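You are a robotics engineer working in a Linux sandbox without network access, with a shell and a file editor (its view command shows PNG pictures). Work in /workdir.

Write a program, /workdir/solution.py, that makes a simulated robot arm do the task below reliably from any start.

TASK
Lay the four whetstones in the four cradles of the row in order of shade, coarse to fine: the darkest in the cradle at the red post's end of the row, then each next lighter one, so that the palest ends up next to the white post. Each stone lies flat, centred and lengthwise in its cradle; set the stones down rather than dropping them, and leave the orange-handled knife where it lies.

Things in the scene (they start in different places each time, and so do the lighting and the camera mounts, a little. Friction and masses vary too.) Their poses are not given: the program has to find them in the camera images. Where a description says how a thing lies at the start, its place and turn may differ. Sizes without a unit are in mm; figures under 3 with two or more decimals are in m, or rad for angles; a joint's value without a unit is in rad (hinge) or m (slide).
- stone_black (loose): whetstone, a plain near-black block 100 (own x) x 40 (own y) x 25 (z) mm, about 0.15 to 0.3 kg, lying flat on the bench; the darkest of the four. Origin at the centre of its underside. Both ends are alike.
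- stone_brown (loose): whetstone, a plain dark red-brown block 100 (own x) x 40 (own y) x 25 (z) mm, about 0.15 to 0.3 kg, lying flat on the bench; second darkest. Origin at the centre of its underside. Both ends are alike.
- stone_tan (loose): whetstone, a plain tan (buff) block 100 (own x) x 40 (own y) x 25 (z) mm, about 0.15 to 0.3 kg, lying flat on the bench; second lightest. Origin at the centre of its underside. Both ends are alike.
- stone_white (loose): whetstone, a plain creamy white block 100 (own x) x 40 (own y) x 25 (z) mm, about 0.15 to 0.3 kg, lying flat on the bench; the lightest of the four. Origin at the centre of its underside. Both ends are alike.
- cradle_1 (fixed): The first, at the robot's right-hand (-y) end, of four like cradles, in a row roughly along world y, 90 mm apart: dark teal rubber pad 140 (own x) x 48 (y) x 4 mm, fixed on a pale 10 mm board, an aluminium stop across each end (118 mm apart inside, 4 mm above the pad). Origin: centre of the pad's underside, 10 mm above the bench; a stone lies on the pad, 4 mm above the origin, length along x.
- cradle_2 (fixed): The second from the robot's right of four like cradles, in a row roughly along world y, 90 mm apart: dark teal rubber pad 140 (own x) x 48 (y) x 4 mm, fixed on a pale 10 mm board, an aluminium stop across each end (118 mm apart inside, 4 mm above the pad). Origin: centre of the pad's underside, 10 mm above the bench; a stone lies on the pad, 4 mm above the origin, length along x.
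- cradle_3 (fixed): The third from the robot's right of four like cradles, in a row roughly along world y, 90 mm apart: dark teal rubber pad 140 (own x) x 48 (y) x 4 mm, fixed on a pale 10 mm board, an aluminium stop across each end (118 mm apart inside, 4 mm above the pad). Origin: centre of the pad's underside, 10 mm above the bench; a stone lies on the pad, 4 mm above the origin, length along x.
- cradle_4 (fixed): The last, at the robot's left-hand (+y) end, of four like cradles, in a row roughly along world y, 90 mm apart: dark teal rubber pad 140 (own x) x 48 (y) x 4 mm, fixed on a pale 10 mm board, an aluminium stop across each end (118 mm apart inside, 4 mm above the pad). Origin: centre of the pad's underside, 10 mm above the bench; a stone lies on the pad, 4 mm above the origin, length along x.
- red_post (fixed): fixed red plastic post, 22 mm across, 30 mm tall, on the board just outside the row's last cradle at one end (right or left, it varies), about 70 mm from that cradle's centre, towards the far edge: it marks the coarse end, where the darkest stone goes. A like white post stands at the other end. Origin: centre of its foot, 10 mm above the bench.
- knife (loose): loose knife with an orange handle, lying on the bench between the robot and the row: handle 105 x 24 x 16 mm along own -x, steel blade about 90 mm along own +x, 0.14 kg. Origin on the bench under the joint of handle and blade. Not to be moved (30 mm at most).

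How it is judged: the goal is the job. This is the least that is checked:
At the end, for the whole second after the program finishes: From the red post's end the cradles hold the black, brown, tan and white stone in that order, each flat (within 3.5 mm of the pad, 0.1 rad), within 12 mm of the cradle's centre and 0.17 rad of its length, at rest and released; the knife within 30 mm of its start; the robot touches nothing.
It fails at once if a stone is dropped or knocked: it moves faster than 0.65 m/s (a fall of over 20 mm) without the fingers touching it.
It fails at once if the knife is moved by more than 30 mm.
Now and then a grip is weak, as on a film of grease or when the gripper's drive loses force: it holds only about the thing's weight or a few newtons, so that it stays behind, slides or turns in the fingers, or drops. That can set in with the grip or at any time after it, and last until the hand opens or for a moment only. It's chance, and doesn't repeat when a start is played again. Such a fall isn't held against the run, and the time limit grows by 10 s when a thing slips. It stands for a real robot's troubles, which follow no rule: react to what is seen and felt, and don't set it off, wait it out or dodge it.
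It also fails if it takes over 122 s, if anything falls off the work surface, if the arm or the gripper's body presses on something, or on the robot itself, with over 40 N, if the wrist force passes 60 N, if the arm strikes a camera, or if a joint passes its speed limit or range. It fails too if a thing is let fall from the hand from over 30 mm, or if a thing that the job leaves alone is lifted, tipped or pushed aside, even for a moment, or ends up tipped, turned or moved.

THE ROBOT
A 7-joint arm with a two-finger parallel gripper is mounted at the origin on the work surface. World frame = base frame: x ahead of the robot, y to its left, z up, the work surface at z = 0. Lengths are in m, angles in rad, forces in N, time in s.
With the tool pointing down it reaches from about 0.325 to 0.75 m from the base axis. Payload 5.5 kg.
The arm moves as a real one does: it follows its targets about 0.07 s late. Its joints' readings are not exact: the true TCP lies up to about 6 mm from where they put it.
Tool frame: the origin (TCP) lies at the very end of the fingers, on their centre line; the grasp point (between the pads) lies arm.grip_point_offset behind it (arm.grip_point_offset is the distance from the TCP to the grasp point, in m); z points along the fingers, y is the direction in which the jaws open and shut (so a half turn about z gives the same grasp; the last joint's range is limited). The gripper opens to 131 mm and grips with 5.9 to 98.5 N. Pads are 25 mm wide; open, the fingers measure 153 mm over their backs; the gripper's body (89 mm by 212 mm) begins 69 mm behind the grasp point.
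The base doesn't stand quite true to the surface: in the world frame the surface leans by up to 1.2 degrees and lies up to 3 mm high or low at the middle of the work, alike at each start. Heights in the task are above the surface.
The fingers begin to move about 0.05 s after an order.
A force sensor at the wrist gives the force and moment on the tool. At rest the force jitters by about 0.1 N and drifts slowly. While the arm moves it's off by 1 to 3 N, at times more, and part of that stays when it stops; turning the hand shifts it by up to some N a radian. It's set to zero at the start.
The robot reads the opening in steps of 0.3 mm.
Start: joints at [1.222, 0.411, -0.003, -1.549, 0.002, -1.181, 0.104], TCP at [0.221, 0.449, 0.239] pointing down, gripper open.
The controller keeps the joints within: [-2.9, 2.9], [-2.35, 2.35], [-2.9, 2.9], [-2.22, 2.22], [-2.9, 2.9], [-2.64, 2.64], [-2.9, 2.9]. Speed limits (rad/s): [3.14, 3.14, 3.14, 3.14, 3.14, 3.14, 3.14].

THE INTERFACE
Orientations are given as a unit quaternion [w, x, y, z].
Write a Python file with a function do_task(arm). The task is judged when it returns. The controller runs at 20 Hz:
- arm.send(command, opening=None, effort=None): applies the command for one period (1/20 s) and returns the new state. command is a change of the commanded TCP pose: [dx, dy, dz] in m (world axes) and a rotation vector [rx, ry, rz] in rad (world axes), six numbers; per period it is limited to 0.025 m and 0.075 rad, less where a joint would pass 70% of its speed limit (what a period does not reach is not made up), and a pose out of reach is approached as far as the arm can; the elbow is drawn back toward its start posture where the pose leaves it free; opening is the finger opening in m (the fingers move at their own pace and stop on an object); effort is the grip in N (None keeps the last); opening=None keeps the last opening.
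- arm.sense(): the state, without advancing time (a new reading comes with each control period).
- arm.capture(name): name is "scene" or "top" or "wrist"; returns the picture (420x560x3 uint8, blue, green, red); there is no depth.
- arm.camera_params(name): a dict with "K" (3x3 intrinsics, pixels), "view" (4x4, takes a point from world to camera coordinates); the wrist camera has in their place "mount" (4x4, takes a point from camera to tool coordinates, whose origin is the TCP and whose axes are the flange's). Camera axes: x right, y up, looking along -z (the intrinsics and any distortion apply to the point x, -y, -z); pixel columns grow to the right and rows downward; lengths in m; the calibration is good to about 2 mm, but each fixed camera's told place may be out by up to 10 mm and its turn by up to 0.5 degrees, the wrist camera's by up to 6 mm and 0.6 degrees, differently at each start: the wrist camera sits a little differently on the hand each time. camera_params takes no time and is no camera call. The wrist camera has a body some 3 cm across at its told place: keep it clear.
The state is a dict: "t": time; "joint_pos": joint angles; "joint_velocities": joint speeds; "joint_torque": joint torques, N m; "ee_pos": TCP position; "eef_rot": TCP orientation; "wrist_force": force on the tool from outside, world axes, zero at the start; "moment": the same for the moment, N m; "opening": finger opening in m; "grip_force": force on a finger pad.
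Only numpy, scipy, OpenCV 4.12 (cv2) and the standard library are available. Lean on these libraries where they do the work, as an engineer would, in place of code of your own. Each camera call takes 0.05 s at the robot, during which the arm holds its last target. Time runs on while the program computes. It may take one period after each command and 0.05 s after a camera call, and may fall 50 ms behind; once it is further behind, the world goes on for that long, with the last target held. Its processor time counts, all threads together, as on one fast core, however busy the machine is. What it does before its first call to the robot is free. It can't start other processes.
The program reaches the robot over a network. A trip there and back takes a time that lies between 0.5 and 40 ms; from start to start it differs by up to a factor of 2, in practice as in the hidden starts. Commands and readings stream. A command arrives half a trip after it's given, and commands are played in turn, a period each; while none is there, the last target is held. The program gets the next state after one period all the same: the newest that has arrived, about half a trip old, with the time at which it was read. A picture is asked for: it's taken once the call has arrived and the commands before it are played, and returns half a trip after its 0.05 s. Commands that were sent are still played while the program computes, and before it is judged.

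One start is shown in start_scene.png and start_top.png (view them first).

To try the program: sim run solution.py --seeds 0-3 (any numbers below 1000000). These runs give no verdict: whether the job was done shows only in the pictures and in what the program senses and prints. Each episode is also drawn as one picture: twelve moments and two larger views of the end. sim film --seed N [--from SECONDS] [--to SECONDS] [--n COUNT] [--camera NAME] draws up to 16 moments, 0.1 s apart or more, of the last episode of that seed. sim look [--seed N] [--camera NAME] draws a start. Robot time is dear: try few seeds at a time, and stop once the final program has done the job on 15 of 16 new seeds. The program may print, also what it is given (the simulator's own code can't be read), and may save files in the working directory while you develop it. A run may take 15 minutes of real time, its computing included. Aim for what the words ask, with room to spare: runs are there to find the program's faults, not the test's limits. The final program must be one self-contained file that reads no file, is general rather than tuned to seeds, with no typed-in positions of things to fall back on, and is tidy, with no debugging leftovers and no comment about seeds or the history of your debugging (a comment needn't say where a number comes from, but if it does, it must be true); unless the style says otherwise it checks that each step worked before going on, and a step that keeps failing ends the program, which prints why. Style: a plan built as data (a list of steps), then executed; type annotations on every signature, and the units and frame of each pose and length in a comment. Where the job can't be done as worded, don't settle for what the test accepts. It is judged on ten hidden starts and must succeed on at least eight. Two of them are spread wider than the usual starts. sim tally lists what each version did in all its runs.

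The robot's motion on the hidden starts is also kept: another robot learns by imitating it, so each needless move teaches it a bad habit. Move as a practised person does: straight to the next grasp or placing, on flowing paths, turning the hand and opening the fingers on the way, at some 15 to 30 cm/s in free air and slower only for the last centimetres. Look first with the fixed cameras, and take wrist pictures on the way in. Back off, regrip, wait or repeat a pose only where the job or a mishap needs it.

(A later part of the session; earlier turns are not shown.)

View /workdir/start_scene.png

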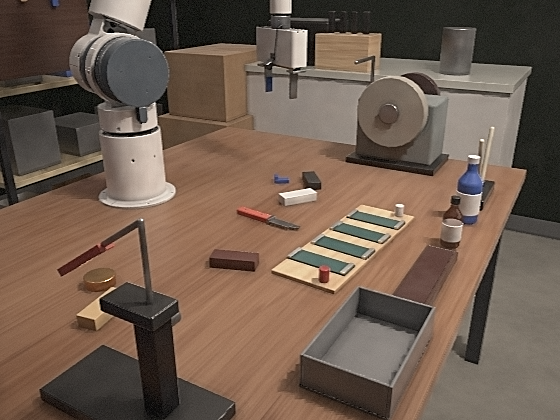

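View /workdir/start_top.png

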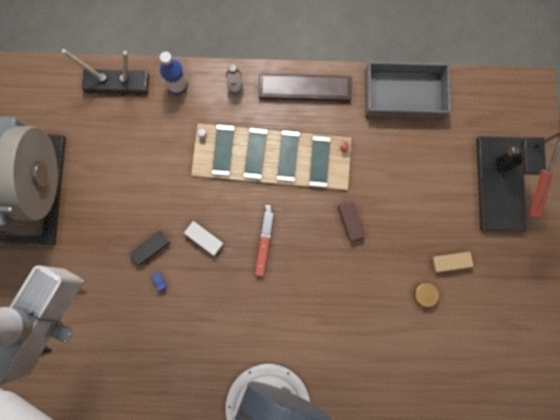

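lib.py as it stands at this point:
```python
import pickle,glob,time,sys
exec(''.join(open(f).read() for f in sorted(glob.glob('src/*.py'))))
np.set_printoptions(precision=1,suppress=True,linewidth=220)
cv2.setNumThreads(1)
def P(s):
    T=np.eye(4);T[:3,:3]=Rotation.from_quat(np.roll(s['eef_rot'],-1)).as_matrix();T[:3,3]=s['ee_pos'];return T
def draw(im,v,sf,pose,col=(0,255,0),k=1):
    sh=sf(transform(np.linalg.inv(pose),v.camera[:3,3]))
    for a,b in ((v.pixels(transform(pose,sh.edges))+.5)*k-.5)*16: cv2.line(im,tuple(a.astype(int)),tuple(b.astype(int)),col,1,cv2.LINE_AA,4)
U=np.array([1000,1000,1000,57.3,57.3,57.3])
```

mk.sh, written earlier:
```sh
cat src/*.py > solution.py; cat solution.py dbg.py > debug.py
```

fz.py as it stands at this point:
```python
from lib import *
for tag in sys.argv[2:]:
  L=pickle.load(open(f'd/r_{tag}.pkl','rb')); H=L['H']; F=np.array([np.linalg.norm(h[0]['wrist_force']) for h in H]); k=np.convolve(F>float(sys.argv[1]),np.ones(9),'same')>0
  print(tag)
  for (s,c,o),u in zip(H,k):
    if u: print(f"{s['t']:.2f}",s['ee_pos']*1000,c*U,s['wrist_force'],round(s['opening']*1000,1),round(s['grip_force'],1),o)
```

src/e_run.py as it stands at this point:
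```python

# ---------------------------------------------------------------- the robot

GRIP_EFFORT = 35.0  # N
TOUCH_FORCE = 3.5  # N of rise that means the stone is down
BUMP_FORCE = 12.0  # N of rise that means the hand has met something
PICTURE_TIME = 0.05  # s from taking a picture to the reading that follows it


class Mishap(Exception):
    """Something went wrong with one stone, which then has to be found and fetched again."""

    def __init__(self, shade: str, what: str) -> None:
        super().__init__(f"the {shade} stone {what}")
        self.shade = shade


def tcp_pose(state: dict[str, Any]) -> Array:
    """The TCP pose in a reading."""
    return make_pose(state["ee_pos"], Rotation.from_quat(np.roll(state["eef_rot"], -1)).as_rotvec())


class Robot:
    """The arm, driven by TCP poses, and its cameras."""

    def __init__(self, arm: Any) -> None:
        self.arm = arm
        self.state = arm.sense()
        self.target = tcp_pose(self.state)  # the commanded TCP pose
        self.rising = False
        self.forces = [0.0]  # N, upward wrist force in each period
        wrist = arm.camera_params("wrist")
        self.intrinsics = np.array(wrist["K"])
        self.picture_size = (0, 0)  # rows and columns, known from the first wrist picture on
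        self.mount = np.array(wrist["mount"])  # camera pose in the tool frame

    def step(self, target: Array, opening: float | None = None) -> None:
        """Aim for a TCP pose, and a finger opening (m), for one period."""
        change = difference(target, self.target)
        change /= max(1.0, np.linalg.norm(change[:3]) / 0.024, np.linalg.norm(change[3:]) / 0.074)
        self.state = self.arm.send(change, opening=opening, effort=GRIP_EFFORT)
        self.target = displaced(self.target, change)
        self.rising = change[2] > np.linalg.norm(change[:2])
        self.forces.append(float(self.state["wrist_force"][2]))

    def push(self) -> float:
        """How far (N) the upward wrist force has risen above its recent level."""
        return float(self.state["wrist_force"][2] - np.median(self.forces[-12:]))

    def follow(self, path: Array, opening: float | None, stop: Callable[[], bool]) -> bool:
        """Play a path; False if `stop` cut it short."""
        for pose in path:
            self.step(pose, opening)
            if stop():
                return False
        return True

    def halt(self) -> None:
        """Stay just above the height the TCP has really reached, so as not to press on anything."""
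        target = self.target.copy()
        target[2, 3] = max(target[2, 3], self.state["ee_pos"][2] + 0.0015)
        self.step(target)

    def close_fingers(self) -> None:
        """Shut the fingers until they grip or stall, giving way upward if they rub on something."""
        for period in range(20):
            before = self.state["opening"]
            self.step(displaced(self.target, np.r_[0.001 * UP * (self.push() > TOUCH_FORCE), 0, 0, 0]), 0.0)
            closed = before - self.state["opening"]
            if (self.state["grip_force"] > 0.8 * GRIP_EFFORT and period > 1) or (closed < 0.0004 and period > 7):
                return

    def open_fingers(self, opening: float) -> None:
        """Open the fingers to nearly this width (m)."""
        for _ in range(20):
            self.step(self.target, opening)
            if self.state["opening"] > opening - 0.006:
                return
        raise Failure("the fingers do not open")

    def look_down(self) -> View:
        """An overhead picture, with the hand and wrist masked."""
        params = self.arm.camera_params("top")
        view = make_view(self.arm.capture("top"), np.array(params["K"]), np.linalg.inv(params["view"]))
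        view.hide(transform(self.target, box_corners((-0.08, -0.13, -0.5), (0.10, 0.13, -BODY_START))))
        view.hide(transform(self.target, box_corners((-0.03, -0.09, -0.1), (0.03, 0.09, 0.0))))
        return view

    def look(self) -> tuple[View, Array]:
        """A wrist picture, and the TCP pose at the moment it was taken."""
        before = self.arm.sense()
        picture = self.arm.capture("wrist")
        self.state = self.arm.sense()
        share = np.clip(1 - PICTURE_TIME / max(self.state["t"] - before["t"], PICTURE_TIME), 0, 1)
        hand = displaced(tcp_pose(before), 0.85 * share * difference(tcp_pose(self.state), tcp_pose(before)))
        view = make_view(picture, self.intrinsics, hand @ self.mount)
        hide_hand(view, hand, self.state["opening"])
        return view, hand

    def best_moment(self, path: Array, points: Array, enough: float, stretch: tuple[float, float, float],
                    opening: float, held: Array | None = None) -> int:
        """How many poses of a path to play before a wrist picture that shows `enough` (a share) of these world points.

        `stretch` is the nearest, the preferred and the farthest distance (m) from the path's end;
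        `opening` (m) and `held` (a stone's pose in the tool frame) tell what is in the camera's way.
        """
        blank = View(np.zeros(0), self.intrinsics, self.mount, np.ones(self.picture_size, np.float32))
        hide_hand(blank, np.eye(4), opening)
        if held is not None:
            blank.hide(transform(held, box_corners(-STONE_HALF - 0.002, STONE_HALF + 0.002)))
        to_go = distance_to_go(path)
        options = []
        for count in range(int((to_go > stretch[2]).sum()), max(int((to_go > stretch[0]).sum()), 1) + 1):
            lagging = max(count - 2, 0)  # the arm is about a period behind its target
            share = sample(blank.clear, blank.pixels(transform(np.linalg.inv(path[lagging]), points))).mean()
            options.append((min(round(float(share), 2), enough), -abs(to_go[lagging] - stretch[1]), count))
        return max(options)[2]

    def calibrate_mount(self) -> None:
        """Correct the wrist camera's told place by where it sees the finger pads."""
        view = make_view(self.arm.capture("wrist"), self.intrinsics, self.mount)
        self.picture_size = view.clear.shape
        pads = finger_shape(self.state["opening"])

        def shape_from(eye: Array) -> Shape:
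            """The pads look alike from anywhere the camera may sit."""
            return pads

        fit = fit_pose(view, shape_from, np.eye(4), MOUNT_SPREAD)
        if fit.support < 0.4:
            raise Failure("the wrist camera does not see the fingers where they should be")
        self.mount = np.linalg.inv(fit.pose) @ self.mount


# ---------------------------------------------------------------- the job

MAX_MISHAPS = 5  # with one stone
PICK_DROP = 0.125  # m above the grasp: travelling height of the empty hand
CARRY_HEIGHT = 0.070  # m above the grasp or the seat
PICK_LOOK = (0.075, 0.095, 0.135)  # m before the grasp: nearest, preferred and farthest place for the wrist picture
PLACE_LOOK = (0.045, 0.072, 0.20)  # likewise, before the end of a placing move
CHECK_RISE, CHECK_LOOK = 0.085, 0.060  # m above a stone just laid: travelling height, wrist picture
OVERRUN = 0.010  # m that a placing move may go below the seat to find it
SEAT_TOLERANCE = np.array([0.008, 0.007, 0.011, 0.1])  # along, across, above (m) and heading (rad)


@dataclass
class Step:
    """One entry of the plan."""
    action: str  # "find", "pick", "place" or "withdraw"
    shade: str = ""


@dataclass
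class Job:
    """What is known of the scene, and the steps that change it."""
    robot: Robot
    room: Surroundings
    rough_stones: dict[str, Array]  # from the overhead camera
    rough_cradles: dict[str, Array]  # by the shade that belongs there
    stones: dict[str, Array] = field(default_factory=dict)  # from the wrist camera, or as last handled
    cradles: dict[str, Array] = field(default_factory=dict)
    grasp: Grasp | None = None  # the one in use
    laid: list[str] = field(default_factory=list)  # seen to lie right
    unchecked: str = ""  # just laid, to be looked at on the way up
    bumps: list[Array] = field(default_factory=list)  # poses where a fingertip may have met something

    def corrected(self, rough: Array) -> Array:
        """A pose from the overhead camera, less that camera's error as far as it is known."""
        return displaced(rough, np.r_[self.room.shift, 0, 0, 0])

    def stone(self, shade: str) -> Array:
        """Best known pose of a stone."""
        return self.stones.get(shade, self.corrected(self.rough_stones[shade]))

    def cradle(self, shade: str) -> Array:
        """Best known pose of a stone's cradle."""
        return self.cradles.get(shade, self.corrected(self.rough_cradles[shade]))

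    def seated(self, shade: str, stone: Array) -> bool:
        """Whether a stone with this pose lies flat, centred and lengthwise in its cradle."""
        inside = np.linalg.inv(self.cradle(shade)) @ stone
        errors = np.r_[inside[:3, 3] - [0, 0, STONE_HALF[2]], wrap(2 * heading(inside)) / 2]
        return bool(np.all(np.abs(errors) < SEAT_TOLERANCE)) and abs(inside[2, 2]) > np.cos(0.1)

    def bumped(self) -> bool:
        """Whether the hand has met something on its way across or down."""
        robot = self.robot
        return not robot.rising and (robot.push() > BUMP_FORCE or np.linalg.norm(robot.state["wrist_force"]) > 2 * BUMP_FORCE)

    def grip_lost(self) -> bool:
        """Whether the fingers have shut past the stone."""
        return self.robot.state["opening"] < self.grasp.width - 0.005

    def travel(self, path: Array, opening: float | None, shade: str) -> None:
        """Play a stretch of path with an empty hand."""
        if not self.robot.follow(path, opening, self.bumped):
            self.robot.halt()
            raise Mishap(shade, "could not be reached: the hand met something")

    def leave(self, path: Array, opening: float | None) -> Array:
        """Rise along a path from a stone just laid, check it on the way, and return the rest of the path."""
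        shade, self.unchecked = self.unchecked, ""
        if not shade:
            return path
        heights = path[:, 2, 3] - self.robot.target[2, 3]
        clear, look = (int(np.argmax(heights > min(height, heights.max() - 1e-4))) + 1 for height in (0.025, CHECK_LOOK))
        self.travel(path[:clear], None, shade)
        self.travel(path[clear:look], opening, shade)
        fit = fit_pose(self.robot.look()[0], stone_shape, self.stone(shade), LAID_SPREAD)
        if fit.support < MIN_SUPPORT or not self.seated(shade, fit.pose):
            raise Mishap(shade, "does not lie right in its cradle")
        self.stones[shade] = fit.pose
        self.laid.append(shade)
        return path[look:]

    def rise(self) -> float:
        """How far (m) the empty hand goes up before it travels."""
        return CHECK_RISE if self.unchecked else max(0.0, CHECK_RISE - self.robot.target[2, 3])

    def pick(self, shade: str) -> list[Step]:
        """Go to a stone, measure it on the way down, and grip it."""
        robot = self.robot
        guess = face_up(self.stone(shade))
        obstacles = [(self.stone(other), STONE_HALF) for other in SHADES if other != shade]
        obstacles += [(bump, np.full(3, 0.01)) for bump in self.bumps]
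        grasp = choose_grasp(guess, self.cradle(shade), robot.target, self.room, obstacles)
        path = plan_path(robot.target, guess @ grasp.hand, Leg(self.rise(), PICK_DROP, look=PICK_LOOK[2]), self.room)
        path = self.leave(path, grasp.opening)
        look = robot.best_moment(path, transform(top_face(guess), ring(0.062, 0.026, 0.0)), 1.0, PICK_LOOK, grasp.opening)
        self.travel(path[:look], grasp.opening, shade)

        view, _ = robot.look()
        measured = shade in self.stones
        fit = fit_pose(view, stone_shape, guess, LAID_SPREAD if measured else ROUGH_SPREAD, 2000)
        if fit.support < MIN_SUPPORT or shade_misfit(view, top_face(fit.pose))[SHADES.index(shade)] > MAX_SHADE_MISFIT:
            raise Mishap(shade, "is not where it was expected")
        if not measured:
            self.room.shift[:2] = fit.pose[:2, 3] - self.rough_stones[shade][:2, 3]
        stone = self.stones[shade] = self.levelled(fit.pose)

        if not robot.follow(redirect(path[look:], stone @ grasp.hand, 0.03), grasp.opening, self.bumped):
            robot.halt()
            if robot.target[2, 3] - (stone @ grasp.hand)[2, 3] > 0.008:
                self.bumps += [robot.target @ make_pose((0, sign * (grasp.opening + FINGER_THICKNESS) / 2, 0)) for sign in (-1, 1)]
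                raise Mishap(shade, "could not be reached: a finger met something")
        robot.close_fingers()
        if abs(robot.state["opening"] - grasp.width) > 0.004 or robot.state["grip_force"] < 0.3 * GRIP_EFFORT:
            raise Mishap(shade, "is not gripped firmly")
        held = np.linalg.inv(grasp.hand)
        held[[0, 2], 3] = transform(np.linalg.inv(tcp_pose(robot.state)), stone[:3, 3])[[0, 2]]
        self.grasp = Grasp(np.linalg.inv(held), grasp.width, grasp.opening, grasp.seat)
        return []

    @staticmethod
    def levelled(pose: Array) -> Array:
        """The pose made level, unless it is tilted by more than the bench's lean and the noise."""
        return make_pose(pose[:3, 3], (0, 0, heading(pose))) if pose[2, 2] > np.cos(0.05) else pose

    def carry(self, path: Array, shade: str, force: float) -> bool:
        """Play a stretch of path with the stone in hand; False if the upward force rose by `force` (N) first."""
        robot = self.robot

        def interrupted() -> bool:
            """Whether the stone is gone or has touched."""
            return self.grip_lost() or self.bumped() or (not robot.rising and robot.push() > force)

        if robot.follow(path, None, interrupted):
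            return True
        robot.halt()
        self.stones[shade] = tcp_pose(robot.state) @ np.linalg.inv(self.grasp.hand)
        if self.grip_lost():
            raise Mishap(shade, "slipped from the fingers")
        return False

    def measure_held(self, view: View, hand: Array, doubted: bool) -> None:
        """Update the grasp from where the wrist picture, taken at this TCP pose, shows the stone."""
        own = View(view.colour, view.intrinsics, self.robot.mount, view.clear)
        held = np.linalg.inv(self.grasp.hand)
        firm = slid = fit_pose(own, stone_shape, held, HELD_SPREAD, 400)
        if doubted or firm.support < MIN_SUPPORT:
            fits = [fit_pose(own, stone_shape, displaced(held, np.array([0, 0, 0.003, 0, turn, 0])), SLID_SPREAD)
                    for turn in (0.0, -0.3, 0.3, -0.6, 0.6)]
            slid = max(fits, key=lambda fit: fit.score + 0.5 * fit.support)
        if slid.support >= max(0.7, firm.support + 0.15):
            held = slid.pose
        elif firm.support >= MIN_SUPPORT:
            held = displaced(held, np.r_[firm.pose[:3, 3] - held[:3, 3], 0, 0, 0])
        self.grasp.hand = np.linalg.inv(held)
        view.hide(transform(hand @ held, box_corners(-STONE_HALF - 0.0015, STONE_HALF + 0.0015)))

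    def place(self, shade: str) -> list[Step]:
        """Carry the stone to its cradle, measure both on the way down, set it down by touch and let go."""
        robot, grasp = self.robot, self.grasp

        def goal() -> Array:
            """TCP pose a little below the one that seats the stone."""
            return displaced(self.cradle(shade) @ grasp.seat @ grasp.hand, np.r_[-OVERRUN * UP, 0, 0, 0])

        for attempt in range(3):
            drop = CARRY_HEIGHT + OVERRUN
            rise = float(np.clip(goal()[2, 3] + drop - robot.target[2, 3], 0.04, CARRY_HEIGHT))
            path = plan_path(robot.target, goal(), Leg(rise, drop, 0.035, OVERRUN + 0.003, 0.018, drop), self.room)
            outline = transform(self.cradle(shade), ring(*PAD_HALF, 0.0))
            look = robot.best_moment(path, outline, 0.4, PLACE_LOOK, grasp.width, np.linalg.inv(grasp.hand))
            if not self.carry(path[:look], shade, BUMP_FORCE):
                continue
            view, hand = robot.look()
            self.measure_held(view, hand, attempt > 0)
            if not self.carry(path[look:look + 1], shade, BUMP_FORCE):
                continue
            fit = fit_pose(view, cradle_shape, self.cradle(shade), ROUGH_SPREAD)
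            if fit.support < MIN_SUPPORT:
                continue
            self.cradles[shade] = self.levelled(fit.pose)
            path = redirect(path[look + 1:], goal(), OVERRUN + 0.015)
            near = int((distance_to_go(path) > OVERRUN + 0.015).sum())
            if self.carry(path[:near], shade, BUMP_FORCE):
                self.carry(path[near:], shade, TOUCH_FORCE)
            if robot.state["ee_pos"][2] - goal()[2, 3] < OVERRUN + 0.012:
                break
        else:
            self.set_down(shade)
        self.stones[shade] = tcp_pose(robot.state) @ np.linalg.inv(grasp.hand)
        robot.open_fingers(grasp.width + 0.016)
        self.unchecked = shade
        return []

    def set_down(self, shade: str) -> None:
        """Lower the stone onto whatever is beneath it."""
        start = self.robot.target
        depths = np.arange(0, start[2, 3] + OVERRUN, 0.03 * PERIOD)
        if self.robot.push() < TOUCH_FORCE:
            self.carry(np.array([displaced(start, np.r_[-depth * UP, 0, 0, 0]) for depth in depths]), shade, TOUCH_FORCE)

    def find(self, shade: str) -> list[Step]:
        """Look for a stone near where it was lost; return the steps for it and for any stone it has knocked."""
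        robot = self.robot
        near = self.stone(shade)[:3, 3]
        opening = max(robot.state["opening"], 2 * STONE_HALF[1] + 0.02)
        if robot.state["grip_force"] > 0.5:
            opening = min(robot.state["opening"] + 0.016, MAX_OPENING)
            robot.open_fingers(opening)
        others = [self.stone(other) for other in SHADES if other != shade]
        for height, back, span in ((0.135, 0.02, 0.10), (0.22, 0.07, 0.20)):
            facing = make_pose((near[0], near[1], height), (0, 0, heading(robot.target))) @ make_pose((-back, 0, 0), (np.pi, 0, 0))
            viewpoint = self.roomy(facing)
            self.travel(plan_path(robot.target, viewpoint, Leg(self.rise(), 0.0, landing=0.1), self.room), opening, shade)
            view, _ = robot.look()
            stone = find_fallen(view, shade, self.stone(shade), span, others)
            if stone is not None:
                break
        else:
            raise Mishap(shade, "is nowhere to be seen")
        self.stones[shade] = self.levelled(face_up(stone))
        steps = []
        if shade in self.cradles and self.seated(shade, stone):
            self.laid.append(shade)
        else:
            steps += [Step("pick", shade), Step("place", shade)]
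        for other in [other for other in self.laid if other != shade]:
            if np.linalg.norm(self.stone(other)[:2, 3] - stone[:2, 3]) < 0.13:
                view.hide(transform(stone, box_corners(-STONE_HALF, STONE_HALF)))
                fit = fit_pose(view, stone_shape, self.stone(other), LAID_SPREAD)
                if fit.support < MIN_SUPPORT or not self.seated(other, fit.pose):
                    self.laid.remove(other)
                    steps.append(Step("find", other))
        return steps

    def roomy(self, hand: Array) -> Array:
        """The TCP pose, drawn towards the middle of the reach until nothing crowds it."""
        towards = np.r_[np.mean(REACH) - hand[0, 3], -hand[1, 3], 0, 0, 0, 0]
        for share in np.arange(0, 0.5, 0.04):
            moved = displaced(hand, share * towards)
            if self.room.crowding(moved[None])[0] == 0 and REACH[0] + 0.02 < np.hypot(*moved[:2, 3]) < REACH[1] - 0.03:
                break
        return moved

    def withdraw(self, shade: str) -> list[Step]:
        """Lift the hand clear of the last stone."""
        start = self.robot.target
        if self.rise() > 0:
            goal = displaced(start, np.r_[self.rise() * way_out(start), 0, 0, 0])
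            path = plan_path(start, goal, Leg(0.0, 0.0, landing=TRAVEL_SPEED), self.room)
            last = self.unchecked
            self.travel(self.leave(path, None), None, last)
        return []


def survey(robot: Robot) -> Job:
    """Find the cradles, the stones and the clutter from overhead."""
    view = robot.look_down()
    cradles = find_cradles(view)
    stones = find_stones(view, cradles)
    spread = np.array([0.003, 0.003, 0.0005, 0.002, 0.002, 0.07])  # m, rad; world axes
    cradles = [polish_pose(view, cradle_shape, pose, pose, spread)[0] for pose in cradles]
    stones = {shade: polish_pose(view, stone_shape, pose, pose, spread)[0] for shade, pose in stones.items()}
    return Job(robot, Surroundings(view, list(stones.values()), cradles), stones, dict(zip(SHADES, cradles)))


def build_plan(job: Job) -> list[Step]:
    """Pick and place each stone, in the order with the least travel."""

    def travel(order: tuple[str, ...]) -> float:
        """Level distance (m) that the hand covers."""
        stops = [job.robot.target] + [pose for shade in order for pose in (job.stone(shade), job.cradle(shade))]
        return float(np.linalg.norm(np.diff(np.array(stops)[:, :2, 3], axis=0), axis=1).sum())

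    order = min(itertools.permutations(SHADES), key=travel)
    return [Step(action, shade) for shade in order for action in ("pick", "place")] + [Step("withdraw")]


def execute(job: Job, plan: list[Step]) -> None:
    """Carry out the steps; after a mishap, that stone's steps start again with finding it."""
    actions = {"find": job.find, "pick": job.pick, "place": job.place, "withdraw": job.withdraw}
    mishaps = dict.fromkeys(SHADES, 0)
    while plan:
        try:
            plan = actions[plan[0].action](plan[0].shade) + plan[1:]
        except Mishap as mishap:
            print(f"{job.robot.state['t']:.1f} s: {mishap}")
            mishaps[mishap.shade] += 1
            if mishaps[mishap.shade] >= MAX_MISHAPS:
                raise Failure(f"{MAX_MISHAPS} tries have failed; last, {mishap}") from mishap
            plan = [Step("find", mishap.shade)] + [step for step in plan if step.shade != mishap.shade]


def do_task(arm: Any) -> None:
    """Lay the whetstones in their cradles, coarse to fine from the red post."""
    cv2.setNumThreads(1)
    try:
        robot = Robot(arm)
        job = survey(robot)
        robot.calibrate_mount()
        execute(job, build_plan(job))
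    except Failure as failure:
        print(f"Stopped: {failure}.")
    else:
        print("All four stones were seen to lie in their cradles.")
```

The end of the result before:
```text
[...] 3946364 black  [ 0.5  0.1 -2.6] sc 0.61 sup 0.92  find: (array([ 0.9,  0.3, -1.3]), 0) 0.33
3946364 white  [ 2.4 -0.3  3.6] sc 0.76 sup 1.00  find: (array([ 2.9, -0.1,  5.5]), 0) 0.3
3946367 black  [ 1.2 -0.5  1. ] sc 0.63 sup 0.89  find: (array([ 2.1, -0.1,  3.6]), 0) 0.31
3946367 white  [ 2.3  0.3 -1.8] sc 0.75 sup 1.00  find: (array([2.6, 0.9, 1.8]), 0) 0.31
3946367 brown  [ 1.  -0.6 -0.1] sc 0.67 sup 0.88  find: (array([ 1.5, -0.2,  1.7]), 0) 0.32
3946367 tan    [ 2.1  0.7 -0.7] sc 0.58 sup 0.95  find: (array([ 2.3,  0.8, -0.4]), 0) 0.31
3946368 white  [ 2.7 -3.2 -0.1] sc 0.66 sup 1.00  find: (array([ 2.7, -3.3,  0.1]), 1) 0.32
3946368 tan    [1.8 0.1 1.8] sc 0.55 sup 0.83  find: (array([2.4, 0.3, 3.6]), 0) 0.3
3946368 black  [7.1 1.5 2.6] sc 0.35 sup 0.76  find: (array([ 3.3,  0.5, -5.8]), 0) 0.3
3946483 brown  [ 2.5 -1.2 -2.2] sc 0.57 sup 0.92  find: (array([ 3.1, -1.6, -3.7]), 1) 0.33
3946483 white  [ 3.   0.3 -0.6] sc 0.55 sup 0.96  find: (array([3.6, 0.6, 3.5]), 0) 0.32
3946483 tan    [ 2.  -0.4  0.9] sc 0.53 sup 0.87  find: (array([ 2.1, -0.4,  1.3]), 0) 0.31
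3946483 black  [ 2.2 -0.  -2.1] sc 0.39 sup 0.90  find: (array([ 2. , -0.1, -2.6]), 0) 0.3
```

```bash
cd /workdir; sed -i 's/np.array(\[0.0075, 0.007, 0.009, 0.1\])/np.array([0.008, 0.007, 0.011, 0.1])/' src/e_run.py; sh mk.sh; sim run debug.py --seeds 104,106,127,122,143,121 2>&1 | grep -v drawn| tee out.txt
cat > summ.py <<'E'
from lib import *
for tag in sys.argv[1:]:
    L=pickle.load(open(f'd/r_{tag}.pkl','rb')); H=L['H']; F=np.array([np.linalg.norm(h[0]['wrist_force']) for h in H]); T=np.array([h[0]['t'] for h in H])
    ev=[e for e in L['ev'] if e[0]!='rel']
    print(tag,'npics',len(L['pics']),'minsup',{k:round(min([f['support'] for f in L['fits'] if f['kind']==k and f['spread'][0]!=.005 and f['spread'][0]!=.008]),2) for k in ('shape_from','stone_shape','cradle_shape')},'maxgap %.2f'%np.diff(T).max(),'peaks',[f"{a[0][:2]}{F[a[2]+3:b[2]+3].max():.0f}" for a,b in zip(ev,ev[1:])])
    for e in L['ev']:
        if e[0]=='rel':
            f=[f for f in L['fits'] if f['i']>e[2]][0]; c=L['cradles'][e[1]]@make_pose((0,0,.0125))
            print(f"    {e[1]:6} w{e[4]} lean {e[5]:.2f} rel {e[3][:3]} seen {transform(np.linalg.inv(c),f['pose'][:3,3])*1000} {np.degrees(wrap(2*(heading(f['pose'])-heading(c)))/2):.1f} sup {f['support']:.2f}")
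E
python3 summ.py $(awk '$1=="log"{print $2}' out.txt)
```

```text
seed 104: ran (25.52 s, 0.43 s of it while the program computed)
  peaks (forces smoothed over 0.04 s; joint_speed as a share of its limit): {'wrist_N': 18.84, 'joint_speed': 0.45}
  printed:
    log 4103599
    All four stones were seen to lie in their cradles.
seed 106: ran (26.33 s, 0.3 s of it while the program computed)
  peaks (forces smoothed over 0.04 s; joint_speed as a share of its limit): {'wrist_N': 20.1, 'joint_speed': 0.46}
  printed:
    log 4103601
    All four stones were seen to lie in their cradles.
seed 127: ran (23.34 s, 0.29 s of it while the program computed)
  peaks (forces smoothed over 0.04 s; joint_speed as a share of its limit): {'wrist_N': 22.2, 'joint_speed': 0.33}
  printed:
    log 4103598
    All four stones were seen to lie in their cradles.
seed 122: ran (27.92 s, 0.95 s of it while the program computed)
  peaks (forces smoothed over 0.04 s; joint_speed as a share of its limit): {'wrist_N': 16.94, 'joint_speed': 0.54}
  printed:
    log 4103596
    20.5 s: the black stone does not lie right in its cradle
    All four stones were seen to lie in their cradles.
seed 143: ran (26.68 s, 0.64 s of it while the program computed)
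  peaks (forces smoothed over 0.04 s; joint_speed as a share of its limit): {'wrist_N': 19.57, 'joint_speed': 0.5}
  printed:
    log 4117621
    3.5 s: the brown stone slipped from the fingers
    All four stones were seen to lie in their cradles.
seed 121: ran (27.39 s, 0.28 s of it while the program computed)
  peaks (forces smoothed over 0.04 s; joint_speed as a share of its limit): {'wrist_N': 16.68, 'joint_speed': 0.5}
  printed:
    log 4118350
    All four stones were seen to lie in their cradles.
6 run
4103599 npics 15 minsup {'shape_from': 1.0, 'stone_shape': 0.77, 'cradle_shape': 0.07} maxgap 0.27 peaks ['pi4', 'pl18', 'pi30', 'pl14', 'pi6', 'pl16', 'pi7', 'pl17']
    brown  w0.1 lean 0.17 rel [ 1.7 -0.8  5.2] seen [ 1.8 -1.2  3.8] 0.2 sup 0.87
    white  w0.04 lean 0.00 rel [ 1.5 -0.3 -0.7] seen [2.  0.4 0.4] -0.0 sup 0.89
    tan    w0.04 lean 0.00 rel [ 2.2 -0.4  4.1] seen [ 1.9 -0.5  3.4] 0.1 sup 0.82
    black  w0.04 lean 0.00 rel [ 1.6 -0.   0.4] seen [ 2.1 -0.1 -0.3] 0.4 sup 0.90
4103601 npics 14 minsup {'shape_from': 1.0, 'stone_shape': 0.66, 'cradle_shape': 0.92} maxgap 0.13 peaks ['pi20', 'pl21', 'pi5', 'pl5', 'pi5', 'pl17', 'pi7', 'pl22']
    white  w0.1 lean 0.35 rel [ 1.7 -0.6  1.6] seen [ 2.1 -0.7  0.3] -0.1 sup 0.99
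    tan    w0.04 lean 0.00 rel [ 2.1 -1.   3.6] seen [ 1.6 -0.6  2.9] -0.3 sup 0.90
    black  w0.04 lean 0.00 rel [ 1.7 -0.2 -0.5] seen [ 4.6  0.1 -0.7] 0.3 sup 0.96
    brown  w0.04 lean 0.00 rel [1.8 0.3 2.7] seen [1.5 0.5 3. ] 0.4 sup 0.95
4103598 npics 14 minsup {'shape_from': 1.0, 'stone_shape': 0.84, 'cradle_shape': 0.9} maxgap 0.12 peaks ['pi13', 'pl20', 'pi4', 'pl21', 'pi9', 'pl5', 'pi6', 'pl18']
    black  w0.04 lean 0.00 rel [2.4 0.3 5.8] seen [1.9 0.3 6.3] 0.4 sup 0.86
    white  w0.04 lean 0.00 rel [ 2.8 -0.4  6.7] seen [ 3.6 -1.3  9.9] 0.0 sup 0.84
    tan    w0.04 lean 0.00 rel [ 1.9 -0.   4.1] seen [ 1.5 -0.7  7.4] 0.0 sup 0.87
    brown  w0.04 lean 0.00 rel [ 2.  -0.1  1.4] seen [ 1.3 -0.5  2.5] -0.1 sup 0.97
4103596 npics 17 minsup {'shape_from': 0.97, 'stone_shape': 0.54, 'cradle_shape': 0.0} maxgap 0.49 peaks ['pi15', 'pl7', 'pi5', 'pl21', 'pi9', 'pl13', 'pi5', 'fi5', 'pi4', 'pl18']
    tan    w0.04 lean 0.00 rel [1.8 0.2 5.2] seen [1.1 0.1 6.8] -0.0 sup 1.00
    white  w0.04 lean 0.00 rel [ 2.2 -0.8  4.1] seen [ 2.5 -2.3  4.8] -0.2 sup 0.99
    black  w0.1 lean 0.35 rel [ 1.7 -0.7  2.4] seen [-2.5 -4.   3.3] 0.1 sup 0.54
    brown  w0.04 lean 0.00 rel [ 1.6 -0.6  1.2] seen [ 1.6 -0.3  1.5] 0.5 sup 0.88
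4117621 npics 16 minsup {'shape_from': 1.0, 'stone_shape': 0.81, 'cradle_shape': 0.89} maxgap 0.48 peaks ['pi6', 'pl5', 'fi2', 'pi4', 'pl13', 'pi13', 'pl18', 'pi6', 'pl24', 'pi7', 'pl14']
    brown  w0.04 lean 0.00 rel [ 2.5 -0.3  5.2] seen [ 2.5 -1.2  6. ] 0.3 sup 0.97
    white  w0.04 lean 0.00 rel [ 2.9 -0.1  8.1] seen [ 2.1 -1.   8.2] 0.3 sup 0.92
    tan    w0.04 lean 0.00 rel [2.5 0.2 7.9] seen [1.6 0.3 7.4] 0.3 sup 0.81
    black  w0.04 lean 0.00 rel [ 1.7 -0.4  1.1] seen [ 0.5 -0.9  1.7] 0.8 sup 0.95
4118350 npics 14 minsup {'shape_from': 0.83, 'stone_shape': 0.78, 'cradle_shape': 0.8} maxgap 0.12 peaks ['pi5', 'pl11', 'pi7', 'pl19', 'pi15', 'pl15', 'pi4', 'pl18']
    black  w0.04 lean 0.35 rel [ 2.9 -0.8  1.7] seen [ 4.7 -1.6  1.4] 0.6 sup 1.00
    brown  w0.04 lean 0.00 rel [ 1.8 -0.4  2.3] seen [ 1.9 -0.9  2.9] 0.1 sup 0.98
    tan    w0.1 lean 0.00 rel [ 1.6 -0.3 -0.7] seen [ 1.5 -1.   0.6] 0.4 sup 0.81
    white  w0.04 lean 0.00 rel [ 1.9 -0.3  0.7] seen [2.3 0.4 1. ] -0.1 sup 0.98
```

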